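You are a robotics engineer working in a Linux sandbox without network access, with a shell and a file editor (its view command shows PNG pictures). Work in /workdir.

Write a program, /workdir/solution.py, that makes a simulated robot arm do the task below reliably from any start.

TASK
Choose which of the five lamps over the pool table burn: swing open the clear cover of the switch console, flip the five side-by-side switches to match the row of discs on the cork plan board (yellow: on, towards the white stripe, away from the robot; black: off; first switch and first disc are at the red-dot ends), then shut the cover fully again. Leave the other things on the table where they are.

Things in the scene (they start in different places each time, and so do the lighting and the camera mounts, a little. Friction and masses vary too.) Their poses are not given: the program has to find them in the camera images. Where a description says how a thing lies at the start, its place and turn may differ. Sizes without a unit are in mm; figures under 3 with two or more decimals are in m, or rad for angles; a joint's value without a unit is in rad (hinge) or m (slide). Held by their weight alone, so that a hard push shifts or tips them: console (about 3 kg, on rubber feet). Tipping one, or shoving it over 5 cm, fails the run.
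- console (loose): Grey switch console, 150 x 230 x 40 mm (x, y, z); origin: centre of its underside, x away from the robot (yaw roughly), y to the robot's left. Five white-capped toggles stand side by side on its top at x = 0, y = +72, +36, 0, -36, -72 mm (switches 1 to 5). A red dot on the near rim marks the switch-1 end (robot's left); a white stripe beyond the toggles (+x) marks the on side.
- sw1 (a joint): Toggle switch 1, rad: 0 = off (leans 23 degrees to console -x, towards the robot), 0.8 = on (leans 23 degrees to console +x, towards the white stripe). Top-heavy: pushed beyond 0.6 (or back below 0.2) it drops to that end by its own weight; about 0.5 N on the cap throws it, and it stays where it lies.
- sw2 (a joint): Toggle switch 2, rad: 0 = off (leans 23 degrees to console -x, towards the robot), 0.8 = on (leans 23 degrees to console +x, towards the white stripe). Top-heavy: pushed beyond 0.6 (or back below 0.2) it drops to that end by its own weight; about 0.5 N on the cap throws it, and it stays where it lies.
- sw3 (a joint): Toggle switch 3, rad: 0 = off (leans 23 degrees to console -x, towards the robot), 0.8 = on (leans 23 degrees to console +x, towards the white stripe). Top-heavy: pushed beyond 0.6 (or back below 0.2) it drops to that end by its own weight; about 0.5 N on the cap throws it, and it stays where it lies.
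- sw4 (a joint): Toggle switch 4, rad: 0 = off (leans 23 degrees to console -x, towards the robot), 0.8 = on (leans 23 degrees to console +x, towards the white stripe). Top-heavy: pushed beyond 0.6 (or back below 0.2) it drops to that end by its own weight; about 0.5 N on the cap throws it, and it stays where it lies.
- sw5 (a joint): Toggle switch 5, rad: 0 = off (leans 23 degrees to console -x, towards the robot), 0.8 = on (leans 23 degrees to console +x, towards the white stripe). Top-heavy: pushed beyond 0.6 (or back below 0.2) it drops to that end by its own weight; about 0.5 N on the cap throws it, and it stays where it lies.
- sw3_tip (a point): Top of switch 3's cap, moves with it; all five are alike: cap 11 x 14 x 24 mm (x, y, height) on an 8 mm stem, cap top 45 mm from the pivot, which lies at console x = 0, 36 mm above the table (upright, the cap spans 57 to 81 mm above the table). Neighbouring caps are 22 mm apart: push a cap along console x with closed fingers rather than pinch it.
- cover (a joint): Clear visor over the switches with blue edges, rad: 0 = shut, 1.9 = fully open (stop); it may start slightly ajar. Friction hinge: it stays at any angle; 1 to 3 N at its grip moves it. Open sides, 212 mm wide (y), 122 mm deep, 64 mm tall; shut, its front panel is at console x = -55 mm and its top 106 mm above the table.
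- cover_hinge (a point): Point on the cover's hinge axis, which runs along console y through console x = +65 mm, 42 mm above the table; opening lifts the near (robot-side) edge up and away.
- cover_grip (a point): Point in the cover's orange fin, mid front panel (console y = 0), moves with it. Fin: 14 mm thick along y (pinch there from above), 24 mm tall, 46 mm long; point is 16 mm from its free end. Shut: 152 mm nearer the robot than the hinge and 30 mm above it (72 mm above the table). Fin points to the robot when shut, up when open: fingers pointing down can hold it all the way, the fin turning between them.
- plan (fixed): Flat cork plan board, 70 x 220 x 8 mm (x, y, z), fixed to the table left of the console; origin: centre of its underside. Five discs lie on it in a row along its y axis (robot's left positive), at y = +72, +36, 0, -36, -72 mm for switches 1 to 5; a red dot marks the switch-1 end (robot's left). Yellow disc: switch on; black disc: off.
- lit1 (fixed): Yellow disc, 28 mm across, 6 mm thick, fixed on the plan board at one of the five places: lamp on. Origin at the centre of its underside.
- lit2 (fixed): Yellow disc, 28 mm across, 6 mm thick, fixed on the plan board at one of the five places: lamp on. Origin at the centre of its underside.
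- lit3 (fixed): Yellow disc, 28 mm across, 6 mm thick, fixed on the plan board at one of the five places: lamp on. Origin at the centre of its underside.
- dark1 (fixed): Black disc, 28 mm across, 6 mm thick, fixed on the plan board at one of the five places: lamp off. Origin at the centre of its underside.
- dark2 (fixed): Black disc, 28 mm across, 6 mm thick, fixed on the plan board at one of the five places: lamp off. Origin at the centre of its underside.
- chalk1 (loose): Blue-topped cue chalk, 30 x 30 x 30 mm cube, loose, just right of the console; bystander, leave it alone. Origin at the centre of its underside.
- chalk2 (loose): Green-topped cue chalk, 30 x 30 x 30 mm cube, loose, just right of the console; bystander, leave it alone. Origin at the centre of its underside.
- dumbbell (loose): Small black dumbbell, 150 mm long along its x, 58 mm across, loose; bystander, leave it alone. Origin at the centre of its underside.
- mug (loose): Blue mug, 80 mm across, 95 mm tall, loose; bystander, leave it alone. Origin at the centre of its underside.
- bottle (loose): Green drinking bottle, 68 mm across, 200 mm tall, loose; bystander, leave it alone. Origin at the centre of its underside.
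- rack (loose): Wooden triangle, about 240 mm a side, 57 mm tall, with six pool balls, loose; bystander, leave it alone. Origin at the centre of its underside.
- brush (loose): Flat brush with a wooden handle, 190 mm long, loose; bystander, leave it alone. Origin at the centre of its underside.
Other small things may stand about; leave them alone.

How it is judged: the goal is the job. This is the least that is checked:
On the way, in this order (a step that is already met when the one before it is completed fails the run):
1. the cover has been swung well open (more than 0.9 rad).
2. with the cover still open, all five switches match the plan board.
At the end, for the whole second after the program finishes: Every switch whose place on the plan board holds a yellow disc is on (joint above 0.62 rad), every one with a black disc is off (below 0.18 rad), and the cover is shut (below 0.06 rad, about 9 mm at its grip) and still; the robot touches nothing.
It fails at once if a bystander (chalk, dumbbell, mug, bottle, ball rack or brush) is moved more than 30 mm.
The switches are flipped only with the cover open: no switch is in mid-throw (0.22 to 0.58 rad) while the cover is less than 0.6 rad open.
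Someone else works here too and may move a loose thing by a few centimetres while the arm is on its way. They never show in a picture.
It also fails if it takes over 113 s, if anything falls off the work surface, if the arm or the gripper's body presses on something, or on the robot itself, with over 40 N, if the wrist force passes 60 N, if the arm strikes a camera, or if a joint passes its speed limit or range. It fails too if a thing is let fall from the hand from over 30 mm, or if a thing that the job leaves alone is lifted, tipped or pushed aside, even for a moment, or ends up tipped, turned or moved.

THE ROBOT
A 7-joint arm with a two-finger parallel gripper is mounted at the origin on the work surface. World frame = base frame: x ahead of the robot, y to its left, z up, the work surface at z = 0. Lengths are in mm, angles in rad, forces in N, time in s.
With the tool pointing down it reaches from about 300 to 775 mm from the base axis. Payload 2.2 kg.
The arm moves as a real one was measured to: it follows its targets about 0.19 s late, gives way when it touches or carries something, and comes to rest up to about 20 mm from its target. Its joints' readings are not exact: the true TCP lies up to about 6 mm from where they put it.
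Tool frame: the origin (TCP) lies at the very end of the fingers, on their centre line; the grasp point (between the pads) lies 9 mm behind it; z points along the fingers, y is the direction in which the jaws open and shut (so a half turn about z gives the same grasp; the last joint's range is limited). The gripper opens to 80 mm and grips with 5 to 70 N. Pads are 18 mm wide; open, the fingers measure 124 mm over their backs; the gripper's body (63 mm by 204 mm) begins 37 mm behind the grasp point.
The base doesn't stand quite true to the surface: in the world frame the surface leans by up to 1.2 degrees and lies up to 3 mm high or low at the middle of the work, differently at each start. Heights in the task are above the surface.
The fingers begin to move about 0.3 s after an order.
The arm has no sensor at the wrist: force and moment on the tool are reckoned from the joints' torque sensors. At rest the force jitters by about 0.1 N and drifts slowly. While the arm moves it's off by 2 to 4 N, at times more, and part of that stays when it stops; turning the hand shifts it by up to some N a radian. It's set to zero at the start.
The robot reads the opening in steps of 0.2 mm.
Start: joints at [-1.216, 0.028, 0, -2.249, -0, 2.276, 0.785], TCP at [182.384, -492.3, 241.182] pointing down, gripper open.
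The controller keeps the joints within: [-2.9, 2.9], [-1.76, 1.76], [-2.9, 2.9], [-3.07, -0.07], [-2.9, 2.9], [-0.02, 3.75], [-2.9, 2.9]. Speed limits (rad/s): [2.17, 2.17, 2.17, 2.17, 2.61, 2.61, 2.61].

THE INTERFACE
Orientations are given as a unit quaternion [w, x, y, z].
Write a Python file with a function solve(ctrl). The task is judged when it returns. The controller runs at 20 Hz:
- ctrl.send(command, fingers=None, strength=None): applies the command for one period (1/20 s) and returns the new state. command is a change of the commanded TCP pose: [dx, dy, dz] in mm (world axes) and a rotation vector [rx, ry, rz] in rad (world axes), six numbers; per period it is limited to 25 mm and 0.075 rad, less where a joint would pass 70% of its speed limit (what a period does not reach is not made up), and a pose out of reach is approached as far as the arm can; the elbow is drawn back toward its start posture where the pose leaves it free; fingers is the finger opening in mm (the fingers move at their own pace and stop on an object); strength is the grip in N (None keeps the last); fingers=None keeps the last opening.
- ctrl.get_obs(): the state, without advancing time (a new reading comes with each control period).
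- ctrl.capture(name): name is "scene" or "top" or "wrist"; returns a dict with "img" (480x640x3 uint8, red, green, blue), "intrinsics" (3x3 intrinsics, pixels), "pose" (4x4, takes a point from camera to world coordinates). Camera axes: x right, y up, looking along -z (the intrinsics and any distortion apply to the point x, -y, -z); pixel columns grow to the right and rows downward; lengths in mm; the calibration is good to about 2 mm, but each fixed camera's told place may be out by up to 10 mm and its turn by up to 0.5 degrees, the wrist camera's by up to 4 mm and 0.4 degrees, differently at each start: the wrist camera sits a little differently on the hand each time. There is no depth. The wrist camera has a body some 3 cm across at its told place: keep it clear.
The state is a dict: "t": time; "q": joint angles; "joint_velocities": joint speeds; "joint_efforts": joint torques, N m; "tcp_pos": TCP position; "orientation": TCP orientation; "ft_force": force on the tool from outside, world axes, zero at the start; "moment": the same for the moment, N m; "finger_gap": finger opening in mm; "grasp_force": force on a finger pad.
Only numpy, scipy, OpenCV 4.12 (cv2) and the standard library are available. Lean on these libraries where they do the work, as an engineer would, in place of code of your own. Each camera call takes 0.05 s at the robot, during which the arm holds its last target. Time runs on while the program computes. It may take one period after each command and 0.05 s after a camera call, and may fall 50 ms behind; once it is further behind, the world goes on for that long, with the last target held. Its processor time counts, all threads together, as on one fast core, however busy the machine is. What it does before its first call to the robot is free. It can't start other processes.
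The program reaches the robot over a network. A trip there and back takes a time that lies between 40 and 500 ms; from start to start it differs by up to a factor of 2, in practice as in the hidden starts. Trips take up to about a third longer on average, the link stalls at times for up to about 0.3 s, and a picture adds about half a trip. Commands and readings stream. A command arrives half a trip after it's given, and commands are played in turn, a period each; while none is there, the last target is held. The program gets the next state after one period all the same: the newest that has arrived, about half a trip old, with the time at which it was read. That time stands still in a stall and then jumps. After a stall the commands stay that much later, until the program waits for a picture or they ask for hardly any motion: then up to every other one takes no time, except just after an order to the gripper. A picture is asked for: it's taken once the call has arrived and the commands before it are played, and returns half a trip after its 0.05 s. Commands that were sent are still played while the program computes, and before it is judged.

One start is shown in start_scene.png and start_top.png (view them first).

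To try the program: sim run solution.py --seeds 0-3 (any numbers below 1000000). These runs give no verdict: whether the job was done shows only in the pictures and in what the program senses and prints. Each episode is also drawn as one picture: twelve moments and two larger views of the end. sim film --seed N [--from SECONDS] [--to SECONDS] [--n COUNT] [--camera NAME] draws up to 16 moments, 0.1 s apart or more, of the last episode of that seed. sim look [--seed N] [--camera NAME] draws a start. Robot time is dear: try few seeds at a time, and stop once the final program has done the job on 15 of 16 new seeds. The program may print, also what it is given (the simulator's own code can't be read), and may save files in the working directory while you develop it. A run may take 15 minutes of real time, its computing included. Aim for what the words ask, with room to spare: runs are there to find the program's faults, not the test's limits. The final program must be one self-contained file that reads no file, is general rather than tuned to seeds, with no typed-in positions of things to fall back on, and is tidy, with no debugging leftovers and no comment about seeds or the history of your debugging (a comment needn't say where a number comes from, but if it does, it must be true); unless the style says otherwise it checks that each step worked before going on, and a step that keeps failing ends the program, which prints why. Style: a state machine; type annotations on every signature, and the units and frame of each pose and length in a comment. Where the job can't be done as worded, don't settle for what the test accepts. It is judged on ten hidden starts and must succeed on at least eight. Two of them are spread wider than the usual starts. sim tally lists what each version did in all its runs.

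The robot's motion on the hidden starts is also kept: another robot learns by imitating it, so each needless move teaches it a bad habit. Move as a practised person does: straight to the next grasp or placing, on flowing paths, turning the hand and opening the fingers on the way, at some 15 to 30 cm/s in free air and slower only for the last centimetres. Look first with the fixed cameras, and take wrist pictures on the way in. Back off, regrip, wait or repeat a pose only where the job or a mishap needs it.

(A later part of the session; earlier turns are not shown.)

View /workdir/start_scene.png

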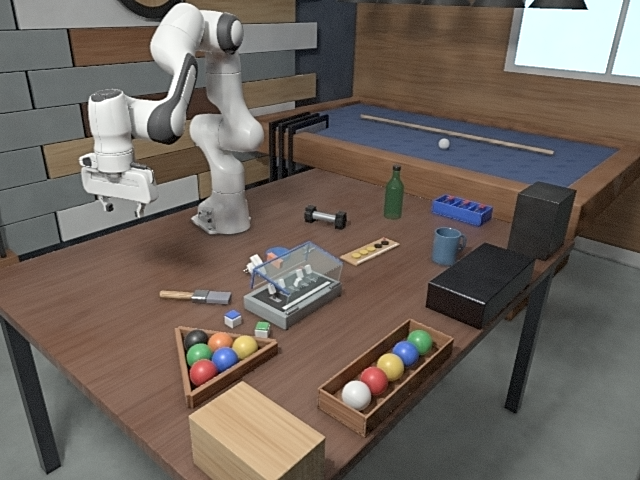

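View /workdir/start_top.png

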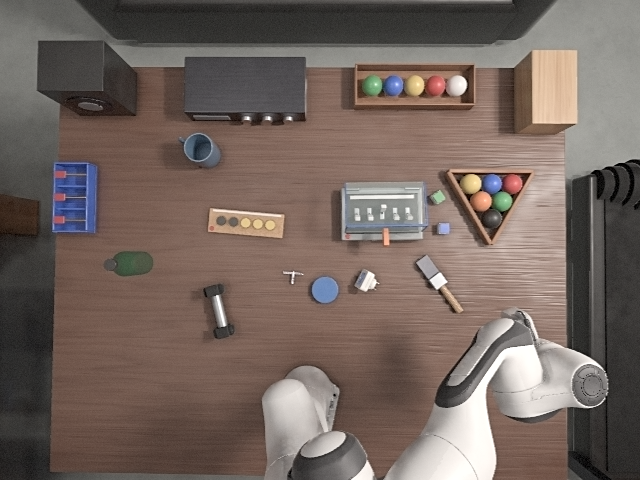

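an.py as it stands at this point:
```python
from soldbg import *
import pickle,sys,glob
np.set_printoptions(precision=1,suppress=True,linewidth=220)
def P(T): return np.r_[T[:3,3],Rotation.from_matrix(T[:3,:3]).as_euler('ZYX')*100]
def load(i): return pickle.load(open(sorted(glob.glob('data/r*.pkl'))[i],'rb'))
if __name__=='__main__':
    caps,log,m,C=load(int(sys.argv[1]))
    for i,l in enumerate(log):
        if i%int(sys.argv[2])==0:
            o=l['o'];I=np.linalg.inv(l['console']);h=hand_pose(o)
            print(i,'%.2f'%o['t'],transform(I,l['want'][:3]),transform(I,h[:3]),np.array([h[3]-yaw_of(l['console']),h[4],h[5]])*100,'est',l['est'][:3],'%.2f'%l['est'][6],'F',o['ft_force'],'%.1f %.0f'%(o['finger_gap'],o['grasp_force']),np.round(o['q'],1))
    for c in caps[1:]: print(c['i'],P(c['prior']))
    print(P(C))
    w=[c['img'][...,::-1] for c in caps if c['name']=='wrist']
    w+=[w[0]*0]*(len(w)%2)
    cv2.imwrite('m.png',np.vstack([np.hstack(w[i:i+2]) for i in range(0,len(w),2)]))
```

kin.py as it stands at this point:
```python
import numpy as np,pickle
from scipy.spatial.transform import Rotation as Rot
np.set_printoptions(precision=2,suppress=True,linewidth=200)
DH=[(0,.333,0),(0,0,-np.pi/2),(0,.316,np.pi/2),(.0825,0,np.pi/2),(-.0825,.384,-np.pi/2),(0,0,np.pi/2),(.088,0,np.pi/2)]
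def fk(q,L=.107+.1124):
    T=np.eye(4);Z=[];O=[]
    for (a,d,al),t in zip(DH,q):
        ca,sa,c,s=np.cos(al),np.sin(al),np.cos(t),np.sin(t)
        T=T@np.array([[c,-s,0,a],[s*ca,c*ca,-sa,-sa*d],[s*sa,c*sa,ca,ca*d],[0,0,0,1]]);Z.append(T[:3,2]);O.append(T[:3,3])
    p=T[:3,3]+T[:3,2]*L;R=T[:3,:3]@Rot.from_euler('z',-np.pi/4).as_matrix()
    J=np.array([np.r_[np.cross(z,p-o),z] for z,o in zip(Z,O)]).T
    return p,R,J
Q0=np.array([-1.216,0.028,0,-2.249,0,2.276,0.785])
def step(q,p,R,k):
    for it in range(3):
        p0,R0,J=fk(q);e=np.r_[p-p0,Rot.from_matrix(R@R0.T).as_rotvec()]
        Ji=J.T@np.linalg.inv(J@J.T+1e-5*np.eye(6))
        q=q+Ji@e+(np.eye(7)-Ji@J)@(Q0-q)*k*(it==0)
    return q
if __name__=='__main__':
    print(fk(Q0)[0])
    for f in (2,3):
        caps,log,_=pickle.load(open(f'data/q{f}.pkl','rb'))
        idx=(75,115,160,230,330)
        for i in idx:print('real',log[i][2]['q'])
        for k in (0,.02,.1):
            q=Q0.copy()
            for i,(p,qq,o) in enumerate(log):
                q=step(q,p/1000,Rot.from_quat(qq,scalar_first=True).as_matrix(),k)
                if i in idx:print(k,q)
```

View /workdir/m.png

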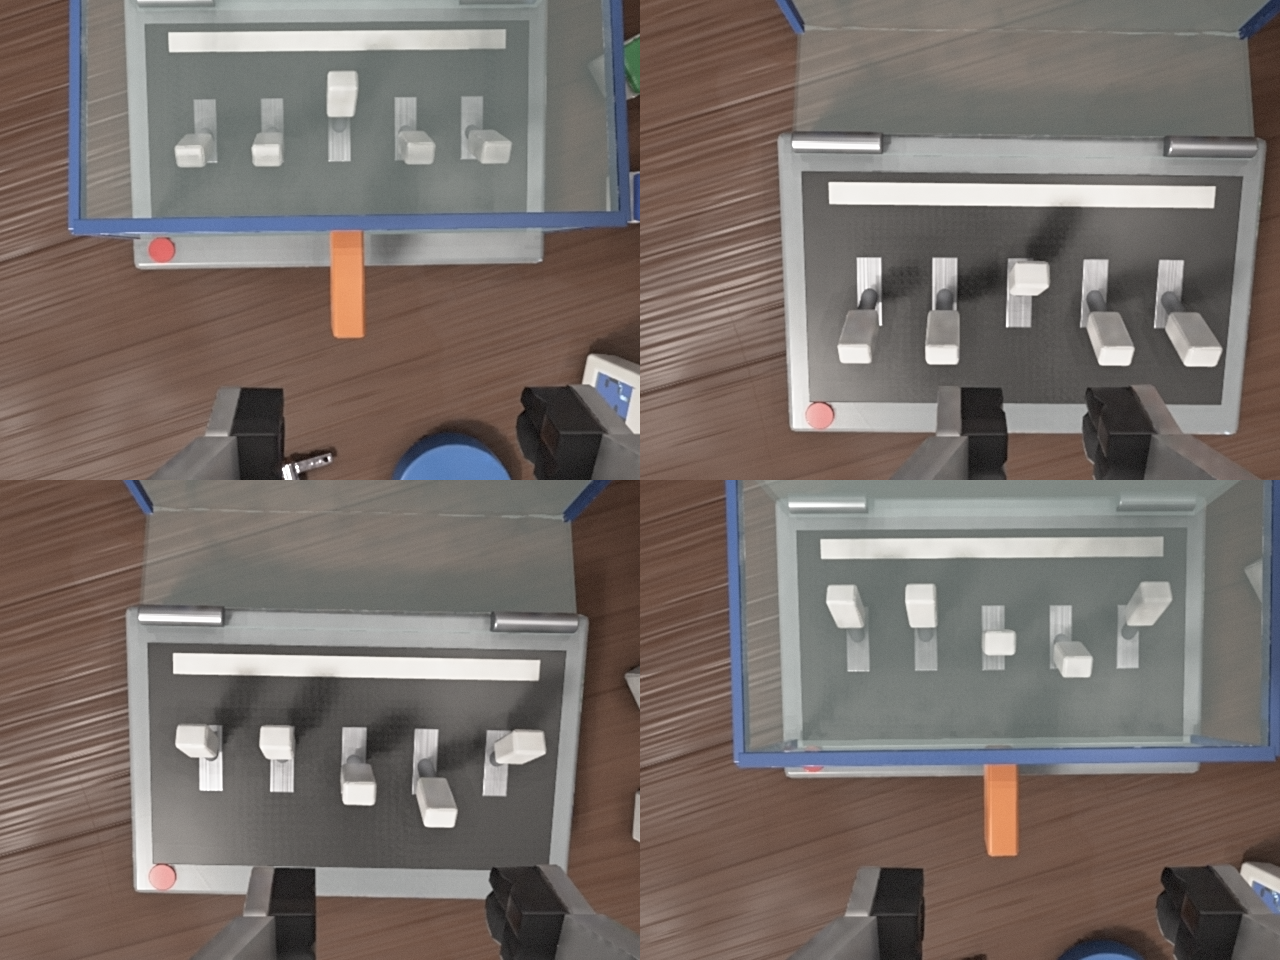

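```bash
cd /workdir; cat > id.py <<'E'
from an import *
from kin import fk
from scipy.ndimage import gaussian_filter1d as gf
np.set_printoptions(precision=3,suppress=True,linewidth=220)
def prep(log):
    t=np.array([l['o']['t'] for l in log]);ck=np.array([l['clock'] for l in log]);T=np.array([l['tgt'] for l in log])
    q=np.array([l['o']['q'] for l in log]);free=np.array([l['o']['grasp_force']<.5 for l in log])
    H=np.array([hand_pose(l['o']) for l in log]);J=np.array([fk(x)[2] for x in q])
    return t,ck,T,q,free,H,J,np.array([l['o']['joint_velocities'] for l in log])
D=[prep(load(int(i))[1]) for i in sys.argv[1:]]
for k in (2,3):
    caps,log,_=pickle.load(open(f'data/q{k}.pkl','rb'));L=0;n=[]
    for p,qq,o in log:
        L=max(L+.05,o['t']);n.append(dict(o=o,clock=L,tgt=hand_pose(dict(tcp_pos=p,orientation=qq))))
    D.append(prep(n))
o=load(-1)[1][200]['o'];print(fk(o['q'])[0]*1000,o['tcp_pos'])
Kq=np.diag([40,30,50,25,35,25,10.]);Kx=np.diag([750,750,750,15,15,15.])
for t,ck,T,q,free,H,J,qd in D:
  for mode in (0,1):
    best=None
    for d in np.arange(.1,.5,.02):
        G=np.stack([np.interp(t-d,ck,c) for c in T.T],1)
        e=np.c_[(H-G)[:,:3]/1000,[(hand_turn(h)*hand_turn(g).inv()).as_rotvec() for h,g in zip(H,G)]]
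        s=np.zeros(7);S=[]
        for i in range(len(q)):
            s=np.clip(s+(q[i]-q[max(i-1,0)])/.002,-1,1);S.append(s)
        S=np.array(S)
        C=np.array([j@np.linalg.inv(Kq+j.T@Kx@j) if mode else j for j in J])
        A=np.concatenate([-C*S[:,None],-C*qd[:,None],np.tile(np.eye(6),(len(q),1,1))],2)
        W=np.array([1,1,1,.2,.2,.2])
        A=(A*W[:,None])[free].reshape(-1,20);b=(e*W)[free].ravel()
        x=np.linalg.lstsq(A,b,rcond=None)[0];r=(A@x-b).reshape(-1,6)
        c=(r**2).mean()
        if best is None or c<best[0]:best=(c,d,x,r.std(0)*1000,b.reshape(-1,6).std(0)*1000)
    print(mode,'d %.2f'%best[1],'f',best[2][:7],'D',best[2][7:14],best[2][14:17]*1000,'\n   res',best[3],'raw',best[4])
E
python3 id.py -1
```

```text
[517.084  27.795  78.785] [517.04   27.807  78.98 ]
0 d 0.42 f [0.001 0.002 0.002 0.002 0.001 0.008 0.01 ] D [-0.048  0.044 -0.05   0.029 -0.056  0.025 -0.051] [ 0.721 -1.661 -2.848] 
   res [4.207 2.331 4.955 1.211 2.09  0.957] raw [6.135 3.833 6.129 1.299 2.491 2.504]
1 d 0.40 f [0.484 0.735 0.449 1.254 0.238 0.577 0.254] D [-8.669  6.909 -9.696  0.247  1.248 -0.689  0.292] [ 1.465 -1.545 -3.192] 
   res [2.036 2.172 4.246 1.549 1.56  0.981] raw [6.258 2.709 6.785 1.413 2.486 2.126]
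0 d 0.38 f [0.003 0.003 0.    0.004 0.001 0.01  0.009] D [-0.022  0.071 -0.008  0.053 -0.021  0.018 -0.018] [-0.615 -1.763 -1.385] 
   res [2.801 1.476 2.158 1.043 1.469 0.966] raw [4.682 2.035 2.156 1.462 2.352 1.901]
1 d 0.38 f [0.651 0.858 0.356 0.708 0.594 0.687 0.349] D [-6.453  3.414 -5.013  4.543 -1.035 -2.016 -0.168] [ 0.072 -1.343 -2.111] 
   res [1.384 1.232 1.14  0.814 0.742 0.995] raw [4.682 2.035 2.156 1.462 2.352 1.901]
0 d 0.42 f [ 0.002  0.004 -0.001  0.003  0.001  0.009  0.01 ] D [-0.025  0.057 -0.007  0.047 -0.026  0.015 -0.024] [-0.182 -2.416 -2.231] 
   res [2.942 1.383 2.392 1.207 1.514 0.926] raw [4.98  2.788 2.137 1.743 2.37  1.928]
1 d 0.42 f [1.205 0.785 0.246 0.775 0.265 0.778 0.316] D [-7.148  3.065 -6.528  3.15  -0.934 -0.883 -0.23 ] [ 1.125 -1.689 -1.596] 
   res [1.874 1.262 1.623 0.846 0.815 0.709] raw [4.98  2.788 2.137 1.743 2.37  1.928]
```

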